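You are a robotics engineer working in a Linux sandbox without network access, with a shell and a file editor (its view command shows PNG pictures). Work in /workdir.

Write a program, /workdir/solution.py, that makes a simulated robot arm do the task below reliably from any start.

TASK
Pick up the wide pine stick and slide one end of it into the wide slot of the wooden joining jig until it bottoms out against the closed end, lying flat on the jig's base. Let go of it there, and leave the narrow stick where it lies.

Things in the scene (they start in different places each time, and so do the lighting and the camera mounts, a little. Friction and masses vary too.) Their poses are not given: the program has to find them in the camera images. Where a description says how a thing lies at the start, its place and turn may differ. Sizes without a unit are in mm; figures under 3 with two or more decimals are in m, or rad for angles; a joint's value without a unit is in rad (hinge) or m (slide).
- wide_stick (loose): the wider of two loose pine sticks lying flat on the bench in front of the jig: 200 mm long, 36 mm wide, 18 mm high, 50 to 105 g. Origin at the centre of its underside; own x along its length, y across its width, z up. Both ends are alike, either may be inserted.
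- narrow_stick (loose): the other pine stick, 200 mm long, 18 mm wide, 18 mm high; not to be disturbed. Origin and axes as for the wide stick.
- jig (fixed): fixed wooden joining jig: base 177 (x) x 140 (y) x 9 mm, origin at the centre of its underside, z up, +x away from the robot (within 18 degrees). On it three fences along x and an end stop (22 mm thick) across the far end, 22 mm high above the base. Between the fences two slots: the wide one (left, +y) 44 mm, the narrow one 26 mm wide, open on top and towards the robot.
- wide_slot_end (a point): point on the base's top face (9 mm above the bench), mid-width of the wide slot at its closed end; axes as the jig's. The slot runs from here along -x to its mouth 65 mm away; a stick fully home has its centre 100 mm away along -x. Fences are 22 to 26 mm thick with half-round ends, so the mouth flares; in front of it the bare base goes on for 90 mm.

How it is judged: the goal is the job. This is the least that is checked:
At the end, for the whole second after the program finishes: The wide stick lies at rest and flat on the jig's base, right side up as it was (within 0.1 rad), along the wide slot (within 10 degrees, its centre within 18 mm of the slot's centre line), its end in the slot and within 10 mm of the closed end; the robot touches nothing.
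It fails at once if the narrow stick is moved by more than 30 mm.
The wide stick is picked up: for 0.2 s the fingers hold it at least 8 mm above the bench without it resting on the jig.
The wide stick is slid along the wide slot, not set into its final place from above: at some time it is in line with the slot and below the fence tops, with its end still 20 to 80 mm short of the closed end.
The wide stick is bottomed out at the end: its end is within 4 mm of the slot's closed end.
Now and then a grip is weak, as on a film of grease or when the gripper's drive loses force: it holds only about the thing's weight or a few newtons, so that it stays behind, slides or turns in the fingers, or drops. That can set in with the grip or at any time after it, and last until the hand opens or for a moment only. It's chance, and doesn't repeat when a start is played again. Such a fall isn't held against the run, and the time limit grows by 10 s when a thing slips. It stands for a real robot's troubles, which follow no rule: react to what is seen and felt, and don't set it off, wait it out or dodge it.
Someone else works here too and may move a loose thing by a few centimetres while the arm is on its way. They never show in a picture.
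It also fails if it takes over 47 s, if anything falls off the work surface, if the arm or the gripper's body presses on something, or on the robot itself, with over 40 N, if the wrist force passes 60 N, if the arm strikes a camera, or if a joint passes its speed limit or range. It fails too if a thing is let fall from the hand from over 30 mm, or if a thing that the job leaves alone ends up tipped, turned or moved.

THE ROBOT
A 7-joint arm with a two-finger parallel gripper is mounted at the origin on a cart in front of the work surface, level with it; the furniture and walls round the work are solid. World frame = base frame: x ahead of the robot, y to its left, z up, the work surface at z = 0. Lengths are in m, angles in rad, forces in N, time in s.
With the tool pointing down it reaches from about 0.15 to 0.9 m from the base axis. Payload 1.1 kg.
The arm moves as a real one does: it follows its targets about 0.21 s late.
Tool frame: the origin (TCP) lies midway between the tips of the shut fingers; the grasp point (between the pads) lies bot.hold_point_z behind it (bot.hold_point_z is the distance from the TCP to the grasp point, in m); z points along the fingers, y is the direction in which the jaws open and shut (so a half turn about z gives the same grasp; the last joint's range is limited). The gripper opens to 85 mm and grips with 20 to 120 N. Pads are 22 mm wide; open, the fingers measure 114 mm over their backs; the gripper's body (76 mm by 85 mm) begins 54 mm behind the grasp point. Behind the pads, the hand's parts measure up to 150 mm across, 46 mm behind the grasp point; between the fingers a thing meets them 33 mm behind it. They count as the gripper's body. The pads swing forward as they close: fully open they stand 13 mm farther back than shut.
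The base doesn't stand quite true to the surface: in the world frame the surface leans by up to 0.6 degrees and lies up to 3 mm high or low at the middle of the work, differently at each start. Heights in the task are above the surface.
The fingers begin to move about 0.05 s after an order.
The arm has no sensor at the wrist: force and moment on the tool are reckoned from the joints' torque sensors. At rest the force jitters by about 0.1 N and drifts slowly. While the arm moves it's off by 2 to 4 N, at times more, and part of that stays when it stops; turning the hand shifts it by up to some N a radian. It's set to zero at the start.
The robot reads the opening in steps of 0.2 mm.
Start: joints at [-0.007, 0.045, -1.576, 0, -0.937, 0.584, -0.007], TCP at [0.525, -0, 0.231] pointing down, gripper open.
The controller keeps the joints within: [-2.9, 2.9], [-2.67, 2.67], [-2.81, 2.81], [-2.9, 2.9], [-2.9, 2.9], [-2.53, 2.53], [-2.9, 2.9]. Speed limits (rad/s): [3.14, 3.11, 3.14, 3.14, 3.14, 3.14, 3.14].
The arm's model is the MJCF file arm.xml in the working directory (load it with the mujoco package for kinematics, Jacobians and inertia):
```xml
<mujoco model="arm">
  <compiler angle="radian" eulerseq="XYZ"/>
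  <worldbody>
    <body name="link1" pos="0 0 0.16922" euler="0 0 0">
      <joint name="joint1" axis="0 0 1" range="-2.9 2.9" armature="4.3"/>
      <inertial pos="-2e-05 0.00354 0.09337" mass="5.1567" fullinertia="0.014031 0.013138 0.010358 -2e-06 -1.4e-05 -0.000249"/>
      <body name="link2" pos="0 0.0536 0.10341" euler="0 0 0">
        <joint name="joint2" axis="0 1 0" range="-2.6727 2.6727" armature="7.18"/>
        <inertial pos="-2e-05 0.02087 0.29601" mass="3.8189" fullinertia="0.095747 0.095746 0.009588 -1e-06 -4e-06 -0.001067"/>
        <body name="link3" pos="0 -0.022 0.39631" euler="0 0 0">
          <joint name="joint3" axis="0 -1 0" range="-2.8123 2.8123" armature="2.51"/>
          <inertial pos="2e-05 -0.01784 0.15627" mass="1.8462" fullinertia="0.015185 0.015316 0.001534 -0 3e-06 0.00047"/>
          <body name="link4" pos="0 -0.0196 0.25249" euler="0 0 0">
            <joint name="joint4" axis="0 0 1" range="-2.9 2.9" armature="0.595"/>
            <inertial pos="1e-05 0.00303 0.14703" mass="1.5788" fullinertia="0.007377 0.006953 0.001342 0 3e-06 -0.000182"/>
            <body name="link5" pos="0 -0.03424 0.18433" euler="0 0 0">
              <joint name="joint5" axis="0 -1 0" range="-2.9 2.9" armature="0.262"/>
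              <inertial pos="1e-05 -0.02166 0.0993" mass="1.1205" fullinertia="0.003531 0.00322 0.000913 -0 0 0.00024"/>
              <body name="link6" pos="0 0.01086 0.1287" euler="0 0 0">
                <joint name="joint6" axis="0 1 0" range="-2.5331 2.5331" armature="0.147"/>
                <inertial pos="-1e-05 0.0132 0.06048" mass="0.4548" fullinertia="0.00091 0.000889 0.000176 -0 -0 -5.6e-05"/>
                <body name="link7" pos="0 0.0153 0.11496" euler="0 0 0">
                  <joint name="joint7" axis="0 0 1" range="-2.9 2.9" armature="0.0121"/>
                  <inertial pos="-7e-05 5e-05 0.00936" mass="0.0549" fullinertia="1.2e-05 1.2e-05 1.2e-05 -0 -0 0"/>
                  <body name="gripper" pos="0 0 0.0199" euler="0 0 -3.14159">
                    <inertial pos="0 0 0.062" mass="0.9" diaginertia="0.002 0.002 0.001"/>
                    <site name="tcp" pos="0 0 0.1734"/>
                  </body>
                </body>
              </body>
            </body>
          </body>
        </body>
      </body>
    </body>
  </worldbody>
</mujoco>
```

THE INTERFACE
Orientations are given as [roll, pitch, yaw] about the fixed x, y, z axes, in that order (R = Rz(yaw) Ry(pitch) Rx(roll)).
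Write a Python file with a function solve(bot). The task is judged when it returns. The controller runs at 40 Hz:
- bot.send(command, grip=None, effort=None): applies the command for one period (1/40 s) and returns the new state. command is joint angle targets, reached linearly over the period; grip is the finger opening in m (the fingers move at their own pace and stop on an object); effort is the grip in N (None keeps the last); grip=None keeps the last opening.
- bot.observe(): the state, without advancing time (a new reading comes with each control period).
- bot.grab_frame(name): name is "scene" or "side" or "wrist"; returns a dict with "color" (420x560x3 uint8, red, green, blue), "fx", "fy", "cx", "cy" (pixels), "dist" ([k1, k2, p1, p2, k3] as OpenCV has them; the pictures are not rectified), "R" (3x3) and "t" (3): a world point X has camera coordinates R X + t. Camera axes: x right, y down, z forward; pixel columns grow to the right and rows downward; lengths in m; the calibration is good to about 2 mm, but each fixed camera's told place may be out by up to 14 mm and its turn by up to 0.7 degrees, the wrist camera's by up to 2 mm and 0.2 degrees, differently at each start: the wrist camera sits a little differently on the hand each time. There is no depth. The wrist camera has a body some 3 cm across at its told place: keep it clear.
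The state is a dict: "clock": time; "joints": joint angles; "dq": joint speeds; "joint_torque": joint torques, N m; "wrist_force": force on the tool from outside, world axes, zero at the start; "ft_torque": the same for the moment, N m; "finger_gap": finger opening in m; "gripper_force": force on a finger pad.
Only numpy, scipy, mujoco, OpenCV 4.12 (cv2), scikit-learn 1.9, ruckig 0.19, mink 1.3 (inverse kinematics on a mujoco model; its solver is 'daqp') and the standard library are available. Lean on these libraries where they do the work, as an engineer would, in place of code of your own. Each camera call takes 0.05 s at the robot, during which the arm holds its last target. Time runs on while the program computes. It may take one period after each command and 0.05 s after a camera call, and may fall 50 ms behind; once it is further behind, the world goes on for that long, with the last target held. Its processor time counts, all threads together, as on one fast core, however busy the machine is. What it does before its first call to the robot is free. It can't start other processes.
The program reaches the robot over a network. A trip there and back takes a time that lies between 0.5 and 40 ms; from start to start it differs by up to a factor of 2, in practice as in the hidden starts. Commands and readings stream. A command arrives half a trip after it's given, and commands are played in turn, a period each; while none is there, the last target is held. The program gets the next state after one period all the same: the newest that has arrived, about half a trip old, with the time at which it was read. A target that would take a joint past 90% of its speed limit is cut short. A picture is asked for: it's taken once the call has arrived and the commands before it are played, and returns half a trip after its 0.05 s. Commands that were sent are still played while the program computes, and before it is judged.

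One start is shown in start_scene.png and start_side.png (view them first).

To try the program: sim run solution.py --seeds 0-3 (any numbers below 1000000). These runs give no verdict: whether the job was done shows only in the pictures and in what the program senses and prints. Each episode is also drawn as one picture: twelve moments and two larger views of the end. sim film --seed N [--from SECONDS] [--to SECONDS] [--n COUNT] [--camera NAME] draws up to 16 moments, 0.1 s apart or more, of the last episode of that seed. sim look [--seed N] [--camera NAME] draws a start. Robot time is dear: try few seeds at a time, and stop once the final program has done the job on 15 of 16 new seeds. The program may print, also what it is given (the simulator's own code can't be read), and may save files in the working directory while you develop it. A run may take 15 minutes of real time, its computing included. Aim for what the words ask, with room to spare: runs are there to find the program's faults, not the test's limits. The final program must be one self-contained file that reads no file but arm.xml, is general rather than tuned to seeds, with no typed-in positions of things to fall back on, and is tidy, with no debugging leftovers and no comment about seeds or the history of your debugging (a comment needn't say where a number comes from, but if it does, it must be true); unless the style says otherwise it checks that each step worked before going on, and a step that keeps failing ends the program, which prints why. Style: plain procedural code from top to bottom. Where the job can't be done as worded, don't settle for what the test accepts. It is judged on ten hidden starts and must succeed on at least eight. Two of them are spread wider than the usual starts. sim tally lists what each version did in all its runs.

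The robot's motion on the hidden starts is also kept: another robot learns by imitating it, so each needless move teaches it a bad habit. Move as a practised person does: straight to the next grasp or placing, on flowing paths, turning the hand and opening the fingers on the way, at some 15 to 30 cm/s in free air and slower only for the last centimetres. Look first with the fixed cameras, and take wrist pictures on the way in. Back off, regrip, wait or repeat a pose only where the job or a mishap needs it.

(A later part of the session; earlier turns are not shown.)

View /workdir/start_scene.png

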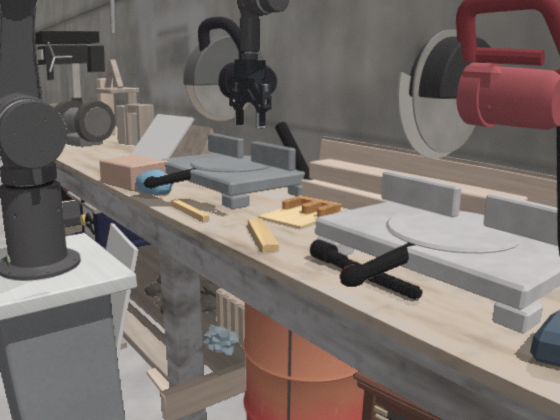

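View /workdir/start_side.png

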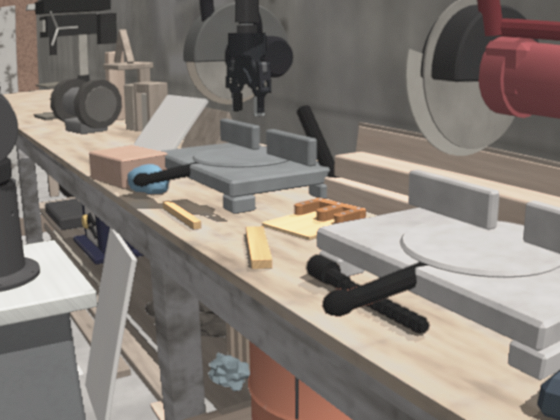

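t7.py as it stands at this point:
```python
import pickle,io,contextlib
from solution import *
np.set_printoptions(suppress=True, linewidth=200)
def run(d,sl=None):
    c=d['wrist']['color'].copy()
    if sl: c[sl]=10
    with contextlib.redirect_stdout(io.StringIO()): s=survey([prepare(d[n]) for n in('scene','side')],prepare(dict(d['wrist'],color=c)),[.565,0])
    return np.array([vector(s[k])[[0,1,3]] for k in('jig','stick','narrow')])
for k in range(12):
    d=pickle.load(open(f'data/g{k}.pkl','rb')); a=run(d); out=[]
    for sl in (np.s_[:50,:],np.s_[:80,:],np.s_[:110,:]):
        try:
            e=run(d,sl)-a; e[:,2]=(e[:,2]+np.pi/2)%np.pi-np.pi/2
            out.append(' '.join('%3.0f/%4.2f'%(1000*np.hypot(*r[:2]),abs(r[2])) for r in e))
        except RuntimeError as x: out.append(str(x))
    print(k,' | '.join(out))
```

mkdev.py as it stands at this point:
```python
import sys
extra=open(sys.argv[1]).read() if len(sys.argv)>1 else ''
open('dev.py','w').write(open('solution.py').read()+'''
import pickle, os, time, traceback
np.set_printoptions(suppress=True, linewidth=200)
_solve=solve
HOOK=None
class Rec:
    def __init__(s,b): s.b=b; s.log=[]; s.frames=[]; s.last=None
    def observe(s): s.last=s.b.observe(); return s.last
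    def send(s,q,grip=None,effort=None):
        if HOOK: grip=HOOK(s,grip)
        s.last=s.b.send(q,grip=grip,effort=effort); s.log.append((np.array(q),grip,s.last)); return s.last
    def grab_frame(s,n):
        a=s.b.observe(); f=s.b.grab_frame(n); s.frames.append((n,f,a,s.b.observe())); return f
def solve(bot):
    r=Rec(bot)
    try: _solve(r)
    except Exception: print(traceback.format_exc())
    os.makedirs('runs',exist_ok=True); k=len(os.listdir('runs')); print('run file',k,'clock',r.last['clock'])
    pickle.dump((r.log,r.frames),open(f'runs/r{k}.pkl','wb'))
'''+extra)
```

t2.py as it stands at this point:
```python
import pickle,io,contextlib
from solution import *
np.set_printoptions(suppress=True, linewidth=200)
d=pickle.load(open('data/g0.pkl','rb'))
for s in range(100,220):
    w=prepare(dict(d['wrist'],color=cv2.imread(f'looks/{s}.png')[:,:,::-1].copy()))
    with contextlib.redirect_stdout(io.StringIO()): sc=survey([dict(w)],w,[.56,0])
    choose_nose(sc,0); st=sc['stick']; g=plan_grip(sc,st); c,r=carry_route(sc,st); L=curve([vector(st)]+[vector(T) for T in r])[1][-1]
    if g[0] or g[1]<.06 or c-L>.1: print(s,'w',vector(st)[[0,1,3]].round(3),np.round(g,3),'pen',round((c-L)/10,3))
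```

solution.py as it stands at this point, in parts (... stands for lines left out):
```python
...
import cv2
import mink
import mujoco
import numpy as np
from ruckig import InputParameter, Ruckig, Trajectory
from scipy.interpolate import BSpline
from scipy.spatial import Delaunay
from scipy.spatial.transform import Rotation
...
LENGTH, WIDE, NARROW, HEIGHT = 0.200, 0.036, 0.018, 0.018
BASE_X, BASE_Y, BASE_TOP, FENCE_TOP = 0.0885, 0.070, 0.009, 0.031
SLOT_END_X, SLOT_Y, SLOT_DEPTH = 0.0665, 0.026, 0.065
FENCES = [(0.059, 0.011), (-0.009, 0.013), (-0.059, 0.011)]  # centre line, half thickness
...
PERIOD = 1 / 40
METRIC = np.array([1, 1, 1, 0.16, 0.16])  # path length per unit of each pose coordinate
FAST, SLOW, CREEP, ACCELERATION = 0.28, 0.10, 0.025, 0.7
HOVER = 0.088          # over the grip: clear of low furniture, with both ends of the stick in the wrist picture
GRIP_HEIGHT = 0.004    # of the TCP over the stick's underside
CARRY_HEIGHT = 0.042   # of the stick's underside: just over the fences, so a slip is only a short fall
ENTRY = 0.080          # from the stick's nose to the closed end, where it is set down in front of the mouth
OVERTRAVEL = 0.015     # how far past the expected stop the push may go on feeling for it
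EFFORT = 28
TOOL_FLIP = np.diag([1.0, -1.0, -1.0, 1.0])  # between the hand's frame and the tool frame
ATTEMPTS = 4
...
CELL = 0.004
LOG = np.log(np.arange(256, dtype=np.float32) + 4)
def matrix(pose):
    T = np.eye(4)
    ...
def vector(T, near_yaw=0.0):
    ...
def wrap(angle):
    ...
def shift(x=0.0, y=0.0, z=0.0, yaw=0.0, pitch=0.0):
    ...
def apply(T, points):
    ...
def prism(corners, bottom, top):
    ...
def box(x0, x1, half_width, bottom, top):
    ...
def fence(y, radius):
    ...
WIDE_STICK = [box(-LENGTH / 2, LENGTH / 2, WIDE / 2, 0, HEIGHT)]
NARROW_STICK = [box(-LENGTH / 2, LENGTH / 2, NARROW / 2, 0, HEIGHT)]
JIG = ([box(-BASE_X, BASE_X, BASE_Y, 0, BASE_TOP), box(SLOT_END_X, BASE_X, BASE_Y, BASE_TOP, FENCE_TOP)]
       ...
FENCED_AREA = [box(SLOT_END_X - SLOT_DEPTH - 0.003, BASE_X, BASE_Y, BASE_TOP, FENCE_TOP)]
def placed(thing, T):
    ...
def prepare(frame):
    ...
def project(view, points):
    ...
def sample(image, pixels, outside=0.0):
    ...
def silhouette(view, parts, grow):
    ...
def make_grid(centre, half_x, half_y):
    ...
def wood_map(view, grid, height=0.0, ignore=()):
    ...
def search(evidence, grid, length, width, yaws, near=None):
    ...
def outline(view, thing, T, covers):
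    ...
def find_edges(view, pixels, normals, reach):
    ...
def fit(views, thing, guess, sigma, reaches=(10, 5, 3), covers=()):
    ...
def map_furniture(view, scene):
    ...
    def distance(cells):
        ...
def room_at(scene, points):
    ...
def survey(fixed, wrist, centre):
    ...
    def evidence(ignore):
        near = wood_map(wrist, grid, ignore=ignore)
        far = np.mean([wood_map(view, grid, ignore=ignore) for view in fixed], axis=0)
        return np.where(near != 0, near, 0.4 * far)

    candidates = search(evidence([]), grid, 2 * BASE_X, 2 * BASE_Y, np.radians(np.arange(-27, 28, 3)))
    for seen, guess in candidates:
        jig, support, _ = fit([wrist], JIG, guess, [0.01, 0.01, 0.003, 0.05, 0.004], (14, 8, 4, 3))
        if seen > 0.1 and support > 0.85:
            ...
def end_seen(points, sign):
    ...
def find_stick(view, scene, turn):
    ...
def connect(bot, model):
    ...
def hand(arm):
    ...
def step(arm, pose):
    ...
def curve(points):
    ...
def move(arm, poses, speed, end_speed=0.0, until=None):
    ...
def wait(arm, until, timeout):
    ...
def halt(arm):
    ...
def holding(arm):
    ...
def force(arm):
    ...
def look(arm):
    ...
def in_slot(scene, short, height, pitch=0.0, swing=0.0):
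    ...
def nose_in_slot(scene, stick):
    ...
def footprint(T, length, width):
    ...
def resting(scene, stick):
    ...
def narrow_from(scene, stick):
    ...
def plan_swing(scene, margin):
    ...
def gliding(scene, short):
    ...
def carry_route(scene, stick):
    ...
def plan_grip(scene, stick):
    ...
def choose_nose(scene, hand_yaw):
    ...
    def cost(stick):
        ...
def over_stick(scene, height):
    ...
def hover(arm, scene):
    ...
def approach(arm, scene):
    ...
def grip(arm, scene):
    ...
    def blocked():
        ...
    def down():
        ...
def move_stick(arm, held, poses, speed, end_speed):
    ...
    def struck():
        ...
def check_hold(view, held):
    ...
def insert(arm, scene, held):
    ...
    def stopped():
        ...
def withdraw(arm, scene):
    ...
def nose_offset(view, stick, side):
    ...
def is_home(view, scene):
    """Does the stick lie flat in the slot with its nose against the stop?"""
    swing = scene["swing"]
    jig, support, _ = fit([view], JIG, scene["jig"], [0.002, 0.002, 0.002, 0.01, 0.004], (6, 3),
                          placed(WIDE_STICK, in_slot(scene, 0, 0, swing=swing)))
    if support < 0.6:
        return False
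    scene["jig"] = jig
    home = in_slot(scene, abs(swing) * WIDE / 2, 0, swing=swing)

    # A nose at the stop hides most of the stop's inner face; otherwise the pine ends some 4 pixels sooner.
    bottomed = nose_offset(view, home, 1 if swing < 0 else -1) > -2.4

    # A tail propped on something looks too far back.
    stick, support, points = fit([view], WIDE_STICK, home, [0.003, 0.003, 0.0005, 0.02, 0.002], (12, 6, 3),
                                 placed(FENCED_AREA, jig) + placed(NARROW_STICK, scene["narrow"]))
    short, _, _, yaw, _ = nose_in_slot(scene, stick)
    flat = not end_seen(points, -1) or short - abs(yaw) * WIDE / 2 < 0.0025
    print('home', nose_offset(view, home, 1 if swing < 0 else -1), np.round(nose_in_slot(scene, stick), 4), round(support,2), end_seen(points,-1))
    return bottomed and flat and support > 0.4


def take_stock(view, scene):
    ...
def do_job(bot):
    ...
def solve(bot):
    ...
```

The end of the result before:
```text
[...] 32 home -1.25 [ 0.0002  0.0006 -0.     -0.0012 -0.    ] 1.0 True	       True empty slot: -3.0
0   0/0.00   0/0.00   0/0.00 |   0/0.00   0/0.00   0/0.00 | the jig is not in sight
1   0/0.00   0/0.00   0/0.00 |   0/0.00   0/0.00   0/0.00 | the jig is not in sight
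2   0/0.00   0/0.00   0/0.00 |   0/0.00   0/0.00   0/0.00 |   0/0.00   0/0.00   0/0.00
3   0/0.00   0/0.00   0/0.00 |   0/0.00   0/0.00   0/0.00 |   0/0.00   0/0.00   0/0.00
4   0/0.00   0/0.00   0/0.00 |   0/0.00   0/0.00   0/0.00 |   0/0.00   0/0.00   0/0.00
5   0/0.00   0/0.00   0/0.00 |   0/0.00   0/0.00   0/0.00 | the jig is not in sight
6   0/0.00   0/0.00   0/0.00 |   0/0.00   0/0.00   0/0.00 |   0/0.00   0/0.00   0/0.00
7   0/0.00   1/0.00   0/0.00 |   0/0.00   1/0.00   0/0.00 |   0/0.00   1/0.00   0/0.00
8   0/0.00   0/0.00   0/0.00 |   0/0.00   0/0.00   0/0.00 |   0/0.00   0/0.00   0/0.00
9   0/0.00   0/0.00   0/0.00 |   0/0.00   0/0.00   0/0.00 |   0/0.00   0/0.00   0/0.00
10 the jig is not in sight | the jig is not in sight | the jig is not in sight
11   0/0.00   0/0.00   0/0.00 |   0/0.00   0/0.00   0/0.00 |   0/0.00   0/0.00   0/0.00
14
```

```bash
cd /workdir; python - <<'E'
s=open('solution.py').read()
s=s.replace("> -2.4","> -1.9").replace("some 4 pixels","3 or 4 pixels").replace("seen > 0.1 and support > 0.85","seen > 0 and support > 0.85")
open('solution_dbg.py','w').write(s)
s=''.join(l for l in s.splitlines(True) if not l.strip().startswith("print('"))
open('solution.py','w').write(s)
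E
python t7.py | sed -n '1p;2p;6p;11p'; cat solution.py; awk 'length>120' solution.py
```

```text
0   0/0.00   0/0.00   0/0.00 |   0/0.00   0/0.00   0/0.00 | the jig is not in sight
1   0/0.00   0/0.00   0/0.00 |   0/0.00   0/0.00   0/0.00 | the jig is not in sight
5   0/0.00   0/0.00   0/0.00 |   0/0.00   0/0.00   0/0.00 | the jig is not in sight
10   0/0.00   0/0.00   0/0.00 | the jig is not in sight | the jig is not in sight
"""Pick up the wide pine stick and slide it home in the wide slot of the jig.

A pose is [x, y, z, yaw, pitch] (positive pitch is nose down) or its 4x4 matrix.
The hand's frame has its origin at the TCP, z up and x towards the wrist camera.
"""
import cv2
import mink
import mujoco
import numpy as np
from ruckig import InputParameter, Ruckig, Trajectory
from scipy.interpolate import BSpline
from scipy.spatial import Delaunay
from scipy.spatial.transform import Rotation

# The things.
LENGTH, WIDE, NARROW, HEIGHT = 0.200, 0.036, 0.018, 0.018
BASE_X, BASE_Y, BASE_TOP, FENCE_TOP = 0.0885, 0.070, 0.009, 0.031
SLOT_END_X, SLOT_Y, SLOT_DEPTH = 0.0665, 0.026, 0.065
FENCES = [(0.059, 0.011), (-0.009, 0.013), (-0.059, 0.011)]  # centre line, half thickness

# The motion.
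PERIOD = 1 / 40
METRIC = np.array([1, 1, 1, 0.16, 0.16])  # path length per unit of each pose coordinate
FAST, SLOW, CREEP, ACCELERATION = 0.28, 0.10, 0.025, 0.7
HOVER = 0.088          # over the grip: clear of low furniture, with both ends of the stick in the wrist picture
GRIP_HEIGHT = 0.004    # of the TCP over the stick's underside
CARRY_HEIGHT = 0.042   # of the stick's underside: just over the fences, so a slip is only a short fall
ENTRY = 0.080          # from the stick's nose to the closed end, where it is set down in front of the mouth
OVERTRAVEL = 0.015     # how far past the expected stop the push may go on feeling for it
EFFORT = 28
TOOL_FLIP = np.diag([1.0, -1.0, -1.0, 1.0])  # between the hand's frame and the tool frame
ATTEMPTS = 4

# Top-down maps of the bench.
CELL = 0.004
LOG = np.log(np.arange(256, dtype=np.float32) + 4)


# ---------------------------------------------------------------- geometry

def matrix(pose):
    T = np.eye(4)
    T[:3, :3] = Rotation.from_euler("ZY", pose[3:5]).as_matrix()
    T[:3, 3] = pose[:3]
    return T


def vector(T, near_yaw=0.0):
    yaw = near_yaw + wrap(np.arctan2(T[1, 0], T[0, 0]) - near_yaw)
    return np.array([*T[:3, 3], yaw, -np.arcsin(T[2, 0])])


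def wrap(angle):
    return (angle + np.pi) % (2 * np.pi) - np.pi


def shift(x=0.0, y=0.0, z=0.0, yaw=0.0, pitch=0.0):
    return matrix([x, y, z, yaw, pitch])


def apply(T, points):
    return np.asarray(points) @ T[:3, :3].T + T[:3, 3]


def prism(corners, bottom, top):
    return np.array([(x, y, z) for z in (bottom, top) for x, y in corners])


def box(x0, x1, half_width, bottom, top):
    return prism([(x0, -half_width), (x1, -half_width), (x1, half_width), (x0, half_width)], bottom, top)


def fence(y, radius):
    centre = SLOT_END_X - SLOT_DEPTH + radius
    tip = [(centre - radius * np.sin(a), y + radius * np.cos(a)) for a in np.linspace(0, np.pi, 7)]
    return prism(tip + [(BASE_X, y - radius), (BASE_X, y + radius)], BASE_TOP, FENCE_TOP)


# Each thing is a list of convex parts; a part may hide the outline of those before it.
WIDE_STICK = [box(-LENGTH / 2, LENGTH / 2, WIDE / 2, 0, HEIGHT)]
NARROW_STICK = [box(-LENGTH / 2, LENGTH / 2, NARROW / 2, 0, HEIGHT)]
JIG = ([box(-BASE_X, BASE_X, BASE_Y, 0, BASE_TOP), box(SLOT_END_X, BASE_X, BASE_Y, BASE_TOP, FENCE_TOP)]
       + [fence(y, radius) for y, radius in FENCES])
FENCED_AREA = [box(SLOT_END_X - SLOT_DEPTH - 0.003, BASE_X, BASE_Y, BASE_TOP, FENCE_TOP)]


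def placed(thing, T):
    return [apply(T, part) for part in thing]


# ---------------------------------------------------------------- pictures

def prepare(frame):
    """Add colour ratios, which shadows leave alone, and pixel classes to a camera frame."""
    rgb = cv2.GaussianBlur(frame["color"], (3, 3), 0.7)
    r, g, b = cv2.split(cv2.LUT(rgb, LOG))
    yellow, warm = g - b, r - b
    dark = r < LOG[38]
    bare = (~dark & (warm > 0.06) & (yellow < 0.25))[::4, ::4]
    bench = np.median(yellow[::4, ::4][bare])
    grey = (warm < np.median(warm[::4, ::4][bare]) - 0.18) & ~dark
    hidden = dark | grey & (r < LOG[110])
    wood = np.clip((yellow - bench - 0.1) / 0.04, -1, 1)
    wood[dark | grey] = 0
    return dict(frame, R=np.array(frame["R"]), t=np.array(frame["t"]), wood=wood,
                grey=grey.astype(np.float32), hidden=cv2.dilate(hidden.astype(np.float32), None),
                features=cv2.merge([yellow, 0.7 * (r - g), 0.1 * g]))


def project(view, points):
    """Pixels of world points. The radial term is held constant far outside the picture."""
    p = points @ view["R"].T + view["t"]
    n = p[..., :2] / np.maximum(p[..., 2:], 0.01)
    r2 = np.minimum((n * n).sum(-1, keepdims=True), 1.0)
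    n = n * (1 + view["dist"][0] * r2 + view["dist"][1] * r2 * r2)
    return n * [view["fx"], view["fy"]] + [view["cx"], view["cy"]]


def sample(image, pixels, outside=0.0):
    return cv2.remap(image, pixels.astype(np.float32), None, cv2.INTER_LINEAR, borderValue=outside)


def silhouette(view, parts, grow):
    mask = np.zeros(view["wood"].shape, np.uint8)
    for part in parts:
        cv2.fillConvexPoly(mask, cv2.convexHull(np.round(project(view, part)).astype(np.int32)), 1)
    return cv2.dilate(mask, None, iterations=grow) > 0


def make_grid(centre, half_x, half_y):
    xs = centre[0] + np.arange(-half_x, half_x, CELL)
    ys = centre[1] + np.arange(-half_y, half_y, CELL)
    return np.stack(np.meshgrid(xs, ys, [0.0], indexing="ij"), -1)[:, :, 0]


def wood_map(view, grid, height=0.0, ignore=()):
    """Top-down evidence of a stick-high wooden thing: +1 for, -1 against, 0 unseen."""
    wood = np.where(silhouette(view, ignore, 3), np.float32(0), view["wood"]) if len(ignore) else view["wood"]
    return np.minimum(*[sample(wood, project(view, grid + [0, 0, height + z])) for z in (0.005, 0.014)])


def search(evidence, grid, length, width, yaws, near=None):
    """A rectangle's best place on a top-down map at each yaw, as (share seen as wood, pose), best first."""
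    reach = int(np.hypot(length, width) / 2 / CELL) + 4
    u, v = np.mgrid[-reach:reach + 1, -reach:reach + 1] * CELL
    clutter = np.maximum(evidence, 0)
    pull = 0 if near is None else 0.3 * np.linalg.norm(grid[..., :2] - near[:2, 3], axis=-1)
    found = []
    for yaw in yaws:
        c, s = np.cos(yaw), np.sin(yaw)
        out = np.maximum(abs(c * u + s * v) - length / 2, abs(c * v - s * u) - width / 2)
        inside = np.clip(0.5 - out / CELL, 0, 1).astype(np.float32)
        ring = ((out > CELL) & (out < 3 * CELL)).astype(np.float32)
        score = (cv2.filter2D(evidence, -1, inside, borderType=cv2.BORDER_CONSTANT)
                 - cv2.filter2D(clutter, -1, ring, borderType=cv2.BORDER_CONSTANT)) / inside.sum() - pull
        cell = np.unravel_index(score.argmax(), score.shape)
        found.append((score[cell], shift(*grid[cell], yaw)))
    return sorted(found, key=lambda item: -item[0])


def outline(view, thing, T, covers):
    """Points on a thing's visible outline, in its own frame, and their outward normals in the picture."""
    points, normals = [], []
    parts = placed(thing, T)
    for i, part in enumerate(thing):
        pixels = project(view, parts[i])
        a = cv2.convexHull(pixels.astype(np.float32), returnPoints=False).ravel()
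        b = np.roll(a, -1)
        counts = np.round(np.linalg.norm(part[b] - part[a], axis=1) / 0.004).astype(int)
        along = np.concatenate([(np.arange(n) + 0.5) / n for n in counts if n])[:, None]
        a, b = np.repeat(a, counts), np.repeat(b, counts)
        p = part[a] + along * (part[b] - part[a])
        here = project(view, apply(T, p))
        tangent = project(view, apply(T, p + 0.01 * (part[b] - part[a]))) - here
        normal = tangent[:, ::-1] * [1, -1] / (np.linalg.norm(tangent, axis=1, keepdims=True) + 1e-12)
        keep = np.ones(len(p), bool)
        for other in parts[1:i] + parts[i + 1:] + list(covers):
            hull = cv2.convexHull(project(view, other).astype(np.float32))[:, 0]
            side = np.roll(hull, -1, 0) - hull
            side = side[:, ::-1] * [1, -1] / np.linalg.norm(side, axis=1, keepdims=True)
            keep &= (here @ side.T - (hull * side).sum(1)).max(1) > 2
        points.append(p[keep])
        normals.append(normal[keep])
    return np.concatenate(points), np.concatenate(normals)


def find_edges(view, pixels, normals, reach):
    """Offset along each normal of the clearest colour step, and its strength (0 where unseen)."""
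    steps = np.arange(-reach - 3, reach + 4)
    lines = pixels[:, None] + steps[:, None] * normals[:, None]
    f = sample(view["features"], lines)
    blocked = sample(view["hidden"], lines, 1.0).max(1) > 0.2
    step = np.linalg.norm(f[:, 4:] + 2 * f[:, 3:-1] - 2 * f[:, 1:-3] - f[:, :-4], axis=-1) / 3
    k = 1 + (step * (1 - 0.4 * (steps[2:-2] / reach) ** 2))[:, 1:-1].argmax(1)
    before, peak, after = (step[np.arange(len(k)), k + d] for d in (-1, 0, 1))
    fraction = np.clip(0.5 * (after - before) / np.maximum(2 * peak - before - after, 1e-6), -1, 1)
    return steps[2:-2][k] + fraction, np.where(blocked, 0, peak)


def fit(views, thing, guess, sigma, reaches=(10, 5, 3), covers=()):
    """Pull a thing's outline onto the edges in the pictures.

    sigma is the doubt about each coordinate of the guess, in the thing's own frame. A sixth unknown
    takes up the bias by which outlines look too large or small. Returns the pose, the share of the
    visible outline that lies on an edge, and the points of it that do.
    """
    sigma = np.array([*sigma, 0.3])
    nudges = [matrix(row) for row in 1e-4 * np.eye(5)]
    x = np.zeros(6)
    for reach in reaches:
        T = guess @ matrix(x)
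        rows = []
        for view in views:
            points, normals = outline(view, thing, T, covers)
            pixels = project(view, apply(T, points))
            offset, strength = find_edges(view, pixels, normals, reach)
            slopes = [((project(view, apply(T @ N, points)) - pixels) * normals).sum(1) / 1e-4 for N in nudges]
            rows.append(np.column_stack([*slopes, np.ones(len(points)), offset - x[5], strength, points]))
        rows = np.concatenate(rows)
        rows = rows[rows[:, 7] > 0]
        J, error, strength = rows[:, :6], rows[:, 6], rows[:, 7]
        dx = np.zeros(6)
        for scale in np.geomspace(reach, 0.7, 5):
            weight = 0.5 * np.minimum(strength / 0.15, 1) ** 2 / (1 + ((error - J @ dx) / scale) ** 2)
            dx = np.linalg.solve(J.T * weight @ J + np.diag(sigma ** -2), J.T * weight @ error - x / sigma ** 2)
        x += dx
    on_edge = (abs(error - J @ dx) < 1.5) & (strength > 0.03)
    return guess @ matrix(x), on_edge.sum() / max(len(on_edge), 30), rows[on_edge, 8:]


def map_furniture(view, scene):
    """Update the map of the room there is to furniture as high as the gripper's knuckles.

    Furniture is grey, and a point is free if the bench has been seen through it. The floor is
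    grey too, but lies on the robot's side of the sticks.
    """
    grid = scene["grid"]
    pixels = project(view, grid + [0, 0, 0.06])
    scene["grey"] |= (sample(view["grey"], pixels) > 0.5) & (grid[..., 0] > scene["near_edge"] + 0.045)
    scene["free"] |= sample(abs(view["wood"]), pixels) > 0.5
    solid = cv2.morphologyEx((scene["grey"] & ~scene["free"]).astype(np.uint8), cv2.MORPH_OPEN, np.ones((4, 4))) > 0

    def distance(cells):
        return CELL * cv2.distanceTransform((~cells).astype(np.uint8), cv2.DIST_L2, 5)

    # What has not been seen is taken to be like the nearest thing that has.
    scene["room"] = distance(distance(solid) < np.minimum(distance(scene["free"]), 0.1))


def room_at(scene, points):
    cells = (points[None, :, 1::-1] - scene["grid"][0, 0, 1::-1]) / CELL
    return sample(scene["room"], cells, 1.0).min()


def survey(fixed, wrist, centre):
    """First look: the jig, both sticks and the furniture."""
    grid = make_grid(centre, 0.28, 0.44)
    close = wood_map(wrist, grid)

    # The fixed cameras see the whole bench but are placed roughly: line them up with the wrist camera.
    margin = int(0.1 / CELL)
    offsets = []
    for view in fixed:
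        padded = np.pad(np.maximum(wood_map(view, grid), 0), margin)
        match = cv2.matchTemplate(padded, close, cv2.TM_CCORR)
        i, j = np.unravel_index(match.argmax(), match.shape)
        offsets.append(CELL * np.array([i - margin, j - margin, 0]))
    for view, offset in zip(fixed, offsets):
        view["t"] = view["t"] + view["R"] @ offset

    def evidence(ignore):
        near = wood_map(wrist, grid, ignore=ignore)
        far = np.mean([wood_map(view, grid, ignore=ignore) for view in fixed], axis=0)
        return np.where(near != 0, near, 0.4 * far)

    candidates = search(evidence([]), grid, 2 * BASE_X, 2 * BASE_Y, np.radians(np.arange(-27, 28, 3)))
    for seen, guess in candidates:
        jig, support, _ = fit([wrist], JIG, guess, [0.01, 0.01, 0.003, 0.05, 0.004], (14, 8, 4, 3))
        if seen > 0 and support > 0.85:
            break
    else:
        raise RuntimeError("the jig is not in sight")
    known = placed(JIG, jig)
    sticks = []
    for name, thing, width in (("wide", WIDE_STICK, WIDE), ("narrow", NARROW_STICK, NARROW)):
        seen, stick = search(evidence(known), grid, LENGTH, width, np.radians(np.arange(-90, 90, 4)))[0]
        if seen < 0.05:
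            raise RuntimeError(f"the {name} stick is not in sight")
        stick, support, _ = fit([wrist], thing, stick, [0.01, 0.005, 0.002, 0.04, 0.004])
        print(name, vector(stick).round(4), seen, support)
        sticks.append(stick)
        known = known + placed(thing, stick)

    scene = dict(jig=jig, stick=sticks[0], narrow=sticks[1], tilt=0.004, first_view=wrist, grid=grid,
                 grey=False, free=False, near_edge=np.concatenate(known)[:, 0].min())
    map_furniture(wrist, scene)
    return scene


def end_seen(points, sign):
    """Do the outline points that fit() found on edges include the stick's nose (+1) or tail (-1)?"""
    return (sign * points[:, 0] > LENGTH / 2 - 1e-4).sum() >= 4


def find_stick(view, scene, turn):
    """Find the wide stick again near where it was, turned by up to `turn`. None if it is not seen."""
    old, tilt = scene["stick"], scene["tilt"]
    _, _, z, yaw, pitch = vector(old)
    grid = make_grid(old[:2, 3], 0.17, 0.17)
    evidence = wood_map(view, grid, z, placed(JIG, scene["jig"]))
    found = search(evidence, grid, LENGTH, WIDE, yaw + np.arange(-turn, turn + 0.01, 0.07), old)
    # Over the jig's base colour tells little, so several guesses may tie: the edges decide.
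    guesses = [T @ shift(z=z, pitch=pitch) for seen, T in found[:5] if seen > max(0.8 * found[0][0], 0.05)]
    best, most = None, 0
    for guess in [old] + guesses:
        stick, support, points = fit([view], WIDE_STICK, guess, [0.01, 0.005, 0.002 + 0.1 * tilt, 0.04, tilt],
                                     (16, 8, 4, 3), placed(FENCED_AREA, scene["jig"]))
< truncated lines 322-456 >
...     ground[over] = np.maximum(ground[over], top[:, 2].mean())
    slopes = np.linspace(-0.3, 0.3, 121)
    middle = (ground + np.outer(slopes, (points - [x, y]) @ [np.cos(yaw), np.sin(yaw)])).max(1)
    return shift(x, y, middle.min(), yaw, np.arctan(slopes[middle.argmin()]))


def narrow_from(scene, stick):
    """The narrow stick's footprint as x and y in the frame of the wide stick."""
    return apply(np.linalg.inv(stick), footprint(scene["narrow"], LENGTH, NARROW))[:, :2].T


def plan_swing(scene, margin):
    """The least swing in the slot that lets the stick's tail lie beside the narrow stick rather than on it."""
    room = {}
    for swing in sorted(0.015 * np.arange(-6, 7), key=abs):
        x, y = narrow_from(scene, in_slot(scene, 0.002, 0, swing=swing))
        room[swing] = np.maximum(abs(x) - LENGTH / 2, abs(y) - WIDE / 2).min()
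    swing = max(room, key=lambda s: min(room[s], margin))
    if room[swing] <= 0:
        raise RuntimeError("the narrow stick lies where the wide one's tail must go, "
                           "so the wide one cannot lie flat in the slot unless the narrow one is moved")
    return swing


def gliding(scene, short):
    """The stick just over the base, its tail raised where that or the fingers pass near the narrow stick."""
    height = 0.002
    x, y = narrow_from(scene, in_slot(scene, short, height))
    under = (abs(y) < WIDE / 2 + 0.02) & (abs(x) < LENGTH / 2 + 0.02)
    under |= (abs(y) < 0.06) & (abs(x - scene["along"]) < 0.03)
    rise = HEIGHT + 0.006 - BASE_TOP - height
    pitch = np.arctan2(rise, np.clip(LENGTH / 2 - x[under].max(), 0.08, LENGTH)) if under.any() else 0.0
    return in_slot(scene, short, height, pitch, scene["swing"] * np.clip((0.04 - short) / 0.03, 0, 1))


def carry_route(scene, stick):
    """Stick poses from where it lies to over the slot's entry, and their cost: length and nearness to furniture."""
    start, over = vector(stick), vector(in_slot(scene, ENTRY + 0.003, CARRY_HEIGHT - BASE_TOP))
    top = np.array([*start[:2], max(over[2], start[2] + 0.025), start[3], 0.0])
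    end = vector(in_slot(scene, ENTRY + 0.003, 0.018))
    routes = []
    for sideways, onward in ((0.5, 0.5), (0.7, 0.3), (0.85, 0.1)):
        via = top + (over - top) * [onward, sideways, 0, onward, 0]
        path, distance = curve([start, top, via, over, end])
        swept = np.concatenate([path[::5, :2] + along * np.c_[np.cos(path[::5, 3]), np.sin(path[::5, 3])]
                                for along in np.linspace(-LENGTH / 2, LENGTH / 2, 7)])
        cost = distance[-1] + 10 * max(0.05 - room_at(scene, swept), 0)
        routes.append((cost, [matrix(pose) for pose in (top, via, over, end)]))
    return min(routes, key=lambda route: route[0])


def plan_grip(scene, stick):
    """Where along the stick to grip, the finger opening, and how cramped the hand is there (0: not at all).

    The grip is at the stick's middle unless a neighbour or furniture is in the hand's way there.
    It cannot be much nearer the nose, as the fingers have to stay out of the fences.
    """
    neighbours = footprint(scene["narrow"], LENGTH, NARROW)
    if stick[2, 3] - scene["jig"][2, 3] < BASE_TOP - 0.003:
        neighbours = np.r_[neighbours, footprint(scene["jig"], 2 * BASE_X, 2 * BASE_Y)]
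    x, y, _ = apply(np.linalg.inv(stick), neighbours).T
    grips = []
    for along in (0.0, 0.012, -0.02, -0.04, -0.06, -0.085):
        grasp = stick @ shift(along, z=GRIP_HEIGHT)
        for opening, knuckles in ((WIDE + 0.03, 0.066), (WIDE + 0.012, 0.061)):
            fingers = abs(y[abs(x - along) < 0.016]).min(initial=1.0) - opening / 2 - 0.017
            linkage = room_at(scene, apply(grasp, np.r_[box(-0.012, 0.012, knuckles, 0, 0),
                                                        box(-0.035, 0.035, 0.04, 0, 0)])) - 0.007
            grips.append((along, opening, max(-fingers, 0) + 10 * max(-linkage, 0)))
    return min(grips, key=lambda option: option[2])


def choose_nose(scene, hand_yaw):
    """Either end may go in: point the stick's x axis to the end that makes for the better grip and route."""
    def cost(stick):
        along, _, cramped = plan_grip(scene, stick)
        return (carry_route(scene, stick)[0] + 0.5 * METRIC[3] * abs(vector(stick)[3] - hand_yaw)
                + 3 * abs(along) + 100 * cramped)

    scene["stick"] = min((scene["stick"], scene["stick"] @ shift(yaw=np.pi)), key=cost)


# ---------------------------------------------------------------- steps of the job

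def over_stick(scene, height):
    return shift(z=height) @ scene["stick"] @ shift(scene["along"], z=GRIP_HEIGHT)


def hover(arm, scene):
    """Choose the grip and swoop to above it, turning the hand and setting the fingers on the way."""
    choose_nose(scene, arm["pose"][3])
    scene["along"], arm["grip"], _ = plan_grip(scene, scene["stick"])
    above = max(arm["pose"][2] - over_stick(scene, HOVER)[2, 3], 0.03)
    move(arm, [over_stick(scene, HOVER + 0.4 * above), over_stick(scene, HOVER)], FAST, 0.12)


def approach(arm, scene):
    """Come down over the stick, following it in wrist pictures. True with the fingers just above it."""
    hover(arm, scene)
    low = False
    for _ in range(5):
        view = look(arm)
        stick = find_stick(view, scene, 0.63)
        if stick is None:
            return False
        moved = np.linalg.norm((vector(np.linalg.inv(scene["stick"]) @ stick) * METRIC)[[0, 1, 3]])
        scene["stick"] = stick
        if low and moved < 0.007:
            return True
        map_furniture(view, scene)
        scene["along"], arm["grip"], scene["cramped"] = plan_grip(scene, stick)
        low = scene["cramped"] < 0.04
        if low:
            aside = np.linalg.norm(over_stick(scene, 0)[:2, 3] - arm["pose"][:2])
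            move(arm, [over_stick(scene, 0.055 + 0.3 * aside), over_stick(scene, 0.026)], 0.18, 0.07)
        elif plan_grip(scene, stick @ shift(yaw=np.pi))[2] < 0.04:
            hover(arm, scene)
        else:
            raise RuntimeError("the wide stick lies too close to the furniture for the hand to reach it")
    return False


def grip(arm, scene):
    """Lower the fingers round the stick and close them. Returns the stick's pose in the hand, or None."""
    grasp = over_stick(scene, 0.0)
    level = force(arm)[2]

    def blocked():
        return force(arm)[2] - level > 10

    def down():
        return hand(arm)[2, 3] < grasp[2, 3] + 0.006

    move(arm, [grasp], CREEP if scene["cramped"] else SLOW, until=blocked)
    wait(arm, lambda: blocked() or down(), 0.5)
    if blocked():
        halt(arm)
    if not down():
        return None
    arm["grip"] = WIDE - 0.02
    wait(arm, lambda: holding(arm) and arm["state"]["gripper_force"] > 0.6 * EFFORT, 0.7)
    if not holding(arm):
        return None
    view = look(arm)
    stick, support, _ = fit([view], WIDE_STICK, scene["stick"], [0.003, 0.003, 0.001, 0.03, scene["tilt"]],
                            (12, 5, 3), placed(FENCED_AREA, scene["jig"]))
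    if support > 0.5:
        scene["stick"] = stick
    return np.linalg.inv(view["hand"]) @ scene["stick"]


def move_stick(arm, held, poses, speed, end_speed):
    """Take the held stick along `poses`. False if it is lost or runs into something."""
    before = force(arm)

    def struck():
        change = force(arm) - before
        return np.hypot(*change[:2]) > 20 or change[2] > 15

    if not move(arm, [T @ np.linalg.inv(held) for T in poses], speed, end_speed,
                until=lambda: not holding(arm) or struck()):
        return True
    if holding(arm):
        halt(arm)
    return False


def check_hold(view, held):
    """The stick's pose in the hand now: a weak grip lets it sink or turn between the pads.

    Its edges are faint over the jig's base, so the old pose stands unless it plainly does not fit.
    """
    _, support, _ = fit([view], WIDE_STICK, view["hand"] @ held, [1e-4, 3e-4, 5e-4, 0.002, 0.005], (4, 3))
    if support > 0.5:
        return held
    best, needed = held, 0.75
    for pitch in (0.0, 0.15, -0.15, 0.3, -0.3):
        guess = view["hand"] @ shift(z=0.006, pitch=pitch) @ shift(z=-0.006) @ held
        stick, support, _ = fit([view], WIDE_STICK, guess, [1e-4, 3e-4, 0.004, 0.002, 0.08], (12, 5, 3))
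        if support > needed:
            best, needed = np.linalg.inv(view["hand"]) @ stick, support
    return best


def insert(arm, scene, held):
    """Carry the stick to the slot, unless it already lies in line with it, and slide it to the stop."""
    short, sideways, height, yaw, _ = nose_in_slot(scene, scene["stick"])
    if not (short < ENTRY + 0.01 and abs(sideways) < 0.01 and height < 0.016 and abs(yaw) < 0.2):
        lowest = arm["pose"][2]
        if not move_stick(arm, held, carry_route(scene, scene["stick"])[1], FAST, 0.07):
            if holding(arm):
                level = force(arm)[2]
                move(arm, [matrix([*arm["pose"][:2], lowest, *arm["pose"][3:]])], CREEP,
                     until=lambda: force(arm)[2] - level > 8)
                halt(arm)
            return "it was lost or met something on the way to the jig"
        view = look(arm)
        held = check_hold(view, held)
        jig, support, _ = fit([scene["first_view"], view], JIG, scene["jig"], [0.003, 0.003, 0.003, 0.01, 0.004],
                              (8, 3), placed(WIDE_STICK, view["hand"] @ held))
        if support > 0.6:
            scene["jig"] = jig
        short = ENTRY
    if short > 0.02:
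        glide = [gliding(scene, s) for s in np.linspace(short, 0.01, 5)]
        if not move_stick(arm, held, glide, SLOW, CREEP):
            return "it was lost or jammed in the slot"

    before = force(arm)

    def stopped():
        along, _, up = (force(arm) - before) @ scene["jig"][:3, :3]
        expected = nose_in_slot(scene, hand(arm) @ held)[0] < 0.003
        return -along > (5.5 if expected else 11) or up > 18 or not holding(arm)

    push = [gliding(scene, 0.004)] + [in_slot(scene, s, 0.0007, swing=scene["swing"]) for s in (0.002, -OVERTRAVEL)]
    if not move(arm, [T @ np.linalg.inv(held) for T in push], CREEP, until=stopped):
        wait(arm, stopped, 0.3)
    halt(arm)
    return "it did not end up against the closed end"


def withdraw(arm, scene):
    """Open the fingers, rise to where the wrist camera sees the whole stick, and take a picture."""
    arm["grip"] = max(arm["grip"], WIDE + 0.016)
    if holding(arm):
        wait(arm, lambda: arm["state"]["finger_gap"] > WIDE + 0.003, 0.6)
    x, y, _, yaw, _ = vector(scene["stick"])
    height = scene["jig"][2, 3] + 0.14
    clear = matrix([*arm["pose"][:2], 0.3 * arm["pose"][2] + 0.7 * height, *arm["pose"][3:]])
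    move(arm, [clear, shift(x, y, height, yaw)], FAST)
    wait(arm, lambda: np.linalg.norm(hand(arm)[:2, 3] - [x, y]) < 0.004, 0.3)
    return look(arm)


def nose_offset(view, stick, side):
    """How many pixels beyond one side of this stick's nose the pine gives way to the redder, darker stop."""
    corner = np.linspace([LENGTH / 2, side * 0.008, HEIGHT], [LENGTH / 2, side * 0.014, HEIGHT], 5)
    pixels = project(view, apply(stick, corner))
    ahead = project(view, apply(stick, corner + [0.001, 0, 0])) - pixels
    steps = np.arange(-8, 6, 0.25)
    lines = pixels[:, None] + steps[:, None] * (ahead / np.linalg.norm(ahead, axis=1, keepdims=True))[:, None]
    if sample(np.ones_like(view["wood"]), lines).min() < 0.99:
        return -np.inf
    profile = sample(view["features"], lines).mean(0) @ [0.5, 1, -2]
    return steps[4:-4][(profile[8:] - profile[:-8]).argmax()]


def is_home(view, scene):
    """Does the stick lie flat in the slot with its nose against the stop?"""
    swing = scene["swing"]
    jig, support, _ = fit([view], JIG, scene["jig"], [0.002, 0.002, 0.002, 0.01, 0.004], (6, 3),
                          placed(WIDE_STICK, in_slot(scene, 0, 0, swing=swing)))
    if support < 0.6:
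        return False
    scene["jig"] = jig
    home = in_slot(scene, abs(swing) * WIDE / 2, 0, swing=swing)

    # A nose at the stop hides most of the stop's inner face; otherwise the pine ends 3 or 4 pixels sooner.
    bottomed = nose_offset(view, home, 1 if swing < 0 else -1) > -1.9

    # A tail propped on something looks too far back.
    stick, support, points = fit([view], WIDE_STICK, home, [0.003, 0.003, 0.0005, 0.02, 0.002], (12, 6, 3),
                                 placed(FENCED_AREA, jig) + placed(NARROW_STICK, scene["narrow"]))
    short, _, _, yaw, _ = nose_in_slot(scene, stick)
    flat = not end_seen(points, -1) or short - abs(yaw) * WIDE / 2 < 0.0025
    return bottomed and flat and support > 0.4


def take_stock(view, scene):
    """After a mishap: find the wide stick, which may lie turned and propped on something, and the narrow one."""
    scene["tilt"] = 0.1
    stick = find_stick(view, scene, 1.54)
    if stick is None:
        raise RuntimeError("the wide stick is out of sight")
    narrow, support, _ = fit([view], NARROW_STICK, scene["narrow"], [0.003, 0.003, 0.0005, 0.02, 0.002],
                             covers=placed(WIDE_STICK, stick))
    if support > 0.8:
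        scene["narrow"] = narrow

    # One picture gives height and tilt only roughly; what lies under the stick gives them better.
    settled = resting(scene, stick)
    if abs(apply(settled, WIDE_STICK[0]) - apply(stick, WIDE_STICK[0])).max() < 0.013:
        scene["stick"], scene["tilt"] = settled, 0.004
    else:
        scene["stick"], scene["tilt"] = stick, 0.03


def do_job(bot):
    """Returns with the stick home, or raises RuntimeError with the reason why not."""
    arm = connect(bot, mujoco.MjModel.from_xml_path("arm.xml"))
    fixed = [prepare(bot.grab_frame(name)) for name in ("scene", "side")]
    scene = survey(fixed, look(arm), arm["pose"][:2] + [0.04, 0])
    for attempt in range(ATTEMPTS):
        scene["swing"] = plan_swing(scene, 0.005 + 0.003 * attempt)
        if not approach(arm, scene):
            trouble = "it could not be followed on the way down"
        elif (held := grip(arm, scene)) is None:
            trouble = "the fingers did not close on it"
        else:
            trouble = insert(arm, scene, held)
            stick = hand(arm) @ held
            slid = np.clip(-nose_in_slot(scene, stick)[0], 0, OVERTRAVEL)  # it cannot have passed the stop
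            x, y, _, yaw, _ = vector(stick @ shift(-slid))
            scene["stick"] = shift(x, y, scene["jig"][2, 3] + BASE_TOP, yaw)
        view = withdraw(arm, scene)
        if is_home(view, scene):
            return
        print(f"The wide stick is not home yet: {trouble}.")
        take_stock(view, scene)
    raise RuntimeError(f"the wide stick is not home after {ATTEMPTS} attempts; the last time {trouble}")


def solve(bot):
    cv2.setNumThreads(1)
    try:
        do_job(bot)
        print("The wide stick is home.")
    except RuntimeError as reason:
        print(f"Giving up: {reason}.")
```

```bash
cd /workdir; python - <<'E'
s=open('solution.py').read()
def rep(a,b):
    global s
    assert s.count(a)==1,a
    s=s.replace(a,b)
rep("""        stick, support, _ = fit([wrist], thing, stick, [0.01, 0.005, 0.002, 0.04, 0.004])
        print(name, vector(stick).round(4), seen, support)
""","""        stick, _, _ = fit([wrist], thing, stick, [0.01, 0.005, 0.002, 0.04, 0.004])
""")
rep("; a part may hide the outline of those before it.","; all but the first may hide the outline of the others.")
rep("""# Top-down maps of the bench.
CELL = 0.004
LOG = np.log(np.arange(256, dtype=np.float32) + 4)
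""","""# The pictures.
CELL = 0.004           # of the top-down maps
LOG = np.log(np.arange(256, dtype=np.float32) + 4)
""")
rep("EFFORT = 28\n","EFFORT = 28\nTOO_CRAMPED = 0.04     # plan_grip's measure when the knuckles lack 4 mm of their margin\n")
s=s.replace("< 0.04\n        if low","< TOO_CRAMPED\n        if low").replace("[2] < 0.04:","[2] < TOO_CRAMPED:")
rep("""    offsets = []
""","")
rep("""        offsets.append(CELL * np.array([i - margin, j - margin, 0]))
    for view, offset in zip(fixed, offsets):
        view["t"] = view["t"] + view["R"] @ offset
""","""        view["t"] = view["t"] + view["R"] @ (CELL * np.array([i - margin, j - margin, 0]))
""")
rep("Over the jig's base colour tells","Over the jig's base, colour tells")
rep("""    view = look(arm)
    stick, support, _ = fit([view], WIDE_STICK, scene["stick"], [0.003""","""
    # The jaws have centred the stick. Seen now, it shares the camera's mounting error with the jig.
    view = look(arm)
    stick, support, _ = fit([view], WIDE_STICK, scene["stick"], [0.003""")
rep('''line with it, and slide it to the stop."""''','''line with it, and slide it to the stop.

    Returns what to say went wrong, should the stick turn out not to be home.
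    """''')
rep("""            if holding(arm):
                level""","""            if holding(arm):  # set it down before letting go
                level""")
rep("""The hand's frame has its origin at the TCP, z up and x towards the wrist camera.
""","""The hand's frame has its origin at the TCP, z up and x towards the wrist camera.
The stick's nose is the end that goes into the slot (its +x), the other is its tail.
`arm` is a dict of the robot's state and `scene` a dict of what has been seen and planned.
""")
open('solution.py','w').write(s)
E
grep -n "print\|TOO_CR" solution.py; sed -n '/^def find_stick/,/^def resting/p' solution.py
cat > hook.py <<'E'
_cn=choose_nose; _n=[0]
def choose_nose(scene,y):
    _cn(scene,y); _n[0]+=1
    if _n[0]==1: scene["stick"]=scene["stick"]@shift(yaw=np.pi)
E
python mkdev.py hook.py; sim run dev.py --seeds 188
```

```text
33:TOO_CRAMPED = 0.04     # plan_grip's measure when the knuckles lack 4 mm of their margin
438:def footprint(T, length, width):
446:    points = footprint(shift(x, y, 0, yaw), LENGTH - 0.003, WIDE - 0.004)[:, :2]
458:    """The narrow stick's footprint as x and y in the frame of the wide stick."""
459:    return apply(np.linalg.inv(stick), footprint(scene["narrow"], LENGTH, NARROW))[:, :2].T
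508:    neighbours = footprint(scene["narrow"], LENGTH, NARROW)
510:        neighbours = np.r_[neighbours, footprint(scene["jig"], 2 * BASE_X, 2 * BASE_Y)]
562:        low = scene["cramped"] < TOO_CRAMPED
566:        elif plan_grip(scene, stick @ shift(yaw=np.pi))[2] < TOO_CRAMPED:
764:        print(f"The wide stick is not home yet: {trouble}.")
773:        print("The wide stick is home.")
775:        print(f"Giving up: {reason}.")
def find_stick(view, scene, turn):
    """Find the wide stick again near where it was, turned by up to `turn`. None if it is not seen."""
    old, tilt = scene["stick"], scene["tilt"]
    _, _, z, yaw, pitch = vector(old)
    grid = make_grid(old[:2, 3], 0.17, 0.17)
    evidence = wood_map(view, grid, z, placed(JIG, scene["jig"]))
    found = search(evidence, grid, LENGTH, WIDE, yaw + np.arange(-turn, turn + 0.01, 0.07), old)
    # Over the jig's base, colour tells little, so several guesses may tie: the edges decide.
    guesses = [T @ shift(z=z, pitch=pitch) for seen, T in found[:5] if seen > max(0.8 * found[0][0], 0.05)]
    best, most = None, 0
    for guess in [old] + guesses:
        stick, support, points = fit([view], WIDE_STICK, guess, [0.01, 0.005, 0.002 + 0.1 * tilt, 0.04, tilt],
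                                     (16, 8, 4, 3), placed(FENCED_AREA, scene["jig"]))
        if support > 0.5 and len(points) > most:
            best, most = stick, len(points)
            if not (end_seen(points, 1) or end_seen(points, -1)):
                best = stick @ shift((np.linalg.inv(stick) @ old)[0, 3])  # no news of its place lengthwise
            if support > 0.95:
                break
    return best


# ---------------------------------------------------------------- the arm

def connect(bot, model):
    state = bot.observe()
    config = mink.Configuration(model, np.array(state["joints"]))
    posture = mink.PostureTask(model, cost=0.01, gain=0.02)
    posture.set_target(config.q)
    arm = dict(bot=bot, state=state, config=config, sensed=mink.Configuration(model),
               tasks=[mink.FrameTask("tcp", "site", 1.0, 0.5), posture], limits=[mink.ConfigurationLimit(model)],
               pose=np.zeros(5), velocity=np.zeros(5), grip=None)
    arm["pose"] = vector(hand(arm))
    return arm


def hand(arm):
    """Where the hand is by the joint readings."""
    arm["sensed"].update(np.array(arm["state"]["joints"]))
    return arm["sensed"].get_transform_frame_to_world("tcp", "site").as_matrix() @ TOOL_FLIP


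def step(arm, pose):
    """Command a hand pose for one period."""
    arm["tasks"][0].set_target(mink.SE3.from_matrix(matrix(pose) @ TOOL_FLIP))
    for _ in range(2):
        rate = mink.solve_ik(arm["config"], arm["tasks"], PERIOD, "daqp", 1e-6, limits=arm["limits"])
        arm["config"].integrate_inplace(rate, PERIOD)
    arm["velocity"], arm["pose"] = (pose - arm["pose"]) / PERIOD, pose
    arm["state"] = arm["bot"].send(arm["config"].q, grip=arm["grip"], effort=EFFORT)


def curve(points):
    """A smooth path from the first point to the last that rounds the corners at the others."""
    degree = min(2, len(points) - 1)
    knots = np.r_[[0] * degree, np.linspace(0, 1, len(points) - degree + 1), [1] * degree]
    path = BSpline(knots, np.array(points), degree)(np.linspace(0, 1, 200))
    return path, np.r_[0, np.cumsum(np.linalg.norm(np.diff(path, axis=0) * METRIC, axis=1))]


def move(arm, poses, speed, end_speed=0.0, until=None):
    """Flow on from the present motion along `poses` (matrices). True if until() cut the move short."""
    points = [arm["pose"]]
    start_speed = np.linalg.norm(arm["velocity"] * METRIC)
    for T in poses:
        points.append(vector(T, points[-1][3]))
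    if start_speed > 0.005:
        lead = min(0.15, 0.4 * np.linalg.norm((points[1] - points[0]) * METRIC) / start_speed)
        points.insert(1, points[0] + lead * arm["velocity"])
    path, distance = curve(points)
    goal, timing = InputParameter(1), Trajectory(1)
    goal.current_position, goal.current_velocity = [0.0], [start_speed]
    goal.target_position = [distance[-1]]
    goal.target_velocity = [min(end_speed, max(start_speed, np.sqrt(0.2 * ACCELERATION * distance[-1])))]
    goal.max_velocity, goal.max_acceleration, goal.max_jerk = [speed], [ACCELERATION], [8.0]
    Ruckig(1).calculate(goal, timing)
    for t in np.linspace(0, timing.duration, max(round(timing.duration / PERIOD), 1) + 1)[1:]:
        s = timing.at_time(t)[0][0]
        step(arm, np.array([np.interp(s, distance, column) for column in path.T]))
        if until is not None and until():
            return True
    return False


def wait(arm, until, timeout):
    """Hold the commanded pose. True if until() came about in time."""
    for _ in range(round(timeout / PERIOD)):
        step(arm, arm["pose"])
        if until():
            return True
    return False


def halt(arm):
    """Stay where the hand is now rather than where its target has run ahead to."""
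    step(arm, vector(hand(arm), arm["pose"][3]))
    arm["velocity"] = np.zeros(5)


def holding(arm):
    return abs(arm["state"]["finger_gap"] - WIDE) < 0.005


def force(arm):
    return np.array(arm["state"]["wrist_force"])


def look(arm):
    """A wrist picture, with the hand's pose at the moment it was taken. The first must be taken at rest."""
    view = prepare(arm["bot"].grab_frame("wrist"))
    to_camera = np.block([[view["R"], view["t"][:, None]], [np.eye(4)[3]]])
    if "mount" not in arm:
        arm["mount"] = to_camera @ hand(arm)
    return dict(view, hand=np.linalg.inv(to_camera) @ arm["mount"])


# ---------------------------------------------------------------- plans

def in_slot(scene, short, height, pitch=0.0, swing=0.0):
    """Pose of a stick in the slot's line, its nose `short` of the closed end and `height` over the base.

    `swing` turns it within the slot's play, about a point half way along the fences.
    """
    pivot = 0.027
    return (scene["jig"] @ shift(SLOT_END_X - short - pivot, SLOT_Y, BASE_TOP + height, swing)
            @ shift(pivot, pitch=pitch) @ shift(-LENGTH / 2))


def nose_in_slot(scene, stick):
    """The reverse of in_slot: short, sideways, height, yaw and pitch."""
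    x, y, z, yaw, pitch = vector(np.linalg.inv(scene["jig"]) @ stick @ shift(LENGTH / 2))
    return SLOT_END_X - x, y - SLOT_Y, z - BASE_TOP, yaw, pitch


def footprint(T, length, width):
    u, v = np.meshgrid(np.linspace(-0.5, 0.5, 81) * length, np.linspace(-0.5, 0.5, 2 + int(width / 0.005)) * width)
    return apply(T, np.column_stack([u.ravel(), v.ravel(), np.zeros(u.size)]))


def resting(scene, stick):
seed 188: stopped at 5.60 s: the force at the wrist passed 60 N (5.6 s, 0.47 s of it while the program computed)
  peaks (forces smoothed over 0.04 s; joint_speed as a share of its limit): {'wrist_N': 61.35, 'joint_speed': 0.9}
seed 188 drawn, picture: /workdir/pics/film_47_188.png
1 run
```

```bash
cd /workdir; python - <<'E'
s=open('solution.py').read()
def rep(a,b):
    global s
    assert s.count(a)==1,a
    s=s.replace(a,b)
i=s.index("def vector("); j=s.index("def shift(")
s=s[:i]+'''def vector(T):
    return np.array([*T[:3, 3], np.arctan2(T[1, 0], T[0, 0]), -np.arcsin(T[2, 0])])


'''+s[j:]
rep("""    points = [arm["pose"]]
""","""    points = [arm["pose"]] + [vector(T) for T in poses]
""")
rep("""    for T in poses:
        points.append(vector(T, points[-1][3]))
""","")
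rep('vector(hand(arm), arm["pose"][3])','vector(hand(arm))')
rep("""    neighbours = footprint(scene["narrow"], LENGTH, NARROW)
""","""    if abs(vector(stick)[3] - np.arctan2(stick[1, 3], stick[0, 3])) > MAX_TWIST:
        return 0.0, WIDE + 0.03, np.inf
    neighbours = footprint(scene["narrow"], LENGTH, NARROW)
""")
rep("EFFORT = 28\n","MAX_TWIST = 2.7        # of the hand against the arm, within the last joint's range\nEFFORT = 28\n")
open('solution.py','w').write(s)
E
grep -n "wrap\|near_yaw" solution.py; python t2.py | wc -l; python mkdev.py hook.py; sim run dev.py --seeds 188
```

```text
14
seed 188: ran (12.67 s, 0.49 s of it while the program computed)
  peaks (forces smoothed over 0.04 s; joint_speed as a share of its limit): {'wrist_N': 13.77, 'joint_speed': 0.55}
  printed:
    The wide stick is home.
    run file 33 clock 11.2917
seed 188 drawn, picture: /workdir/pics/film_48_188.png
1 run
```

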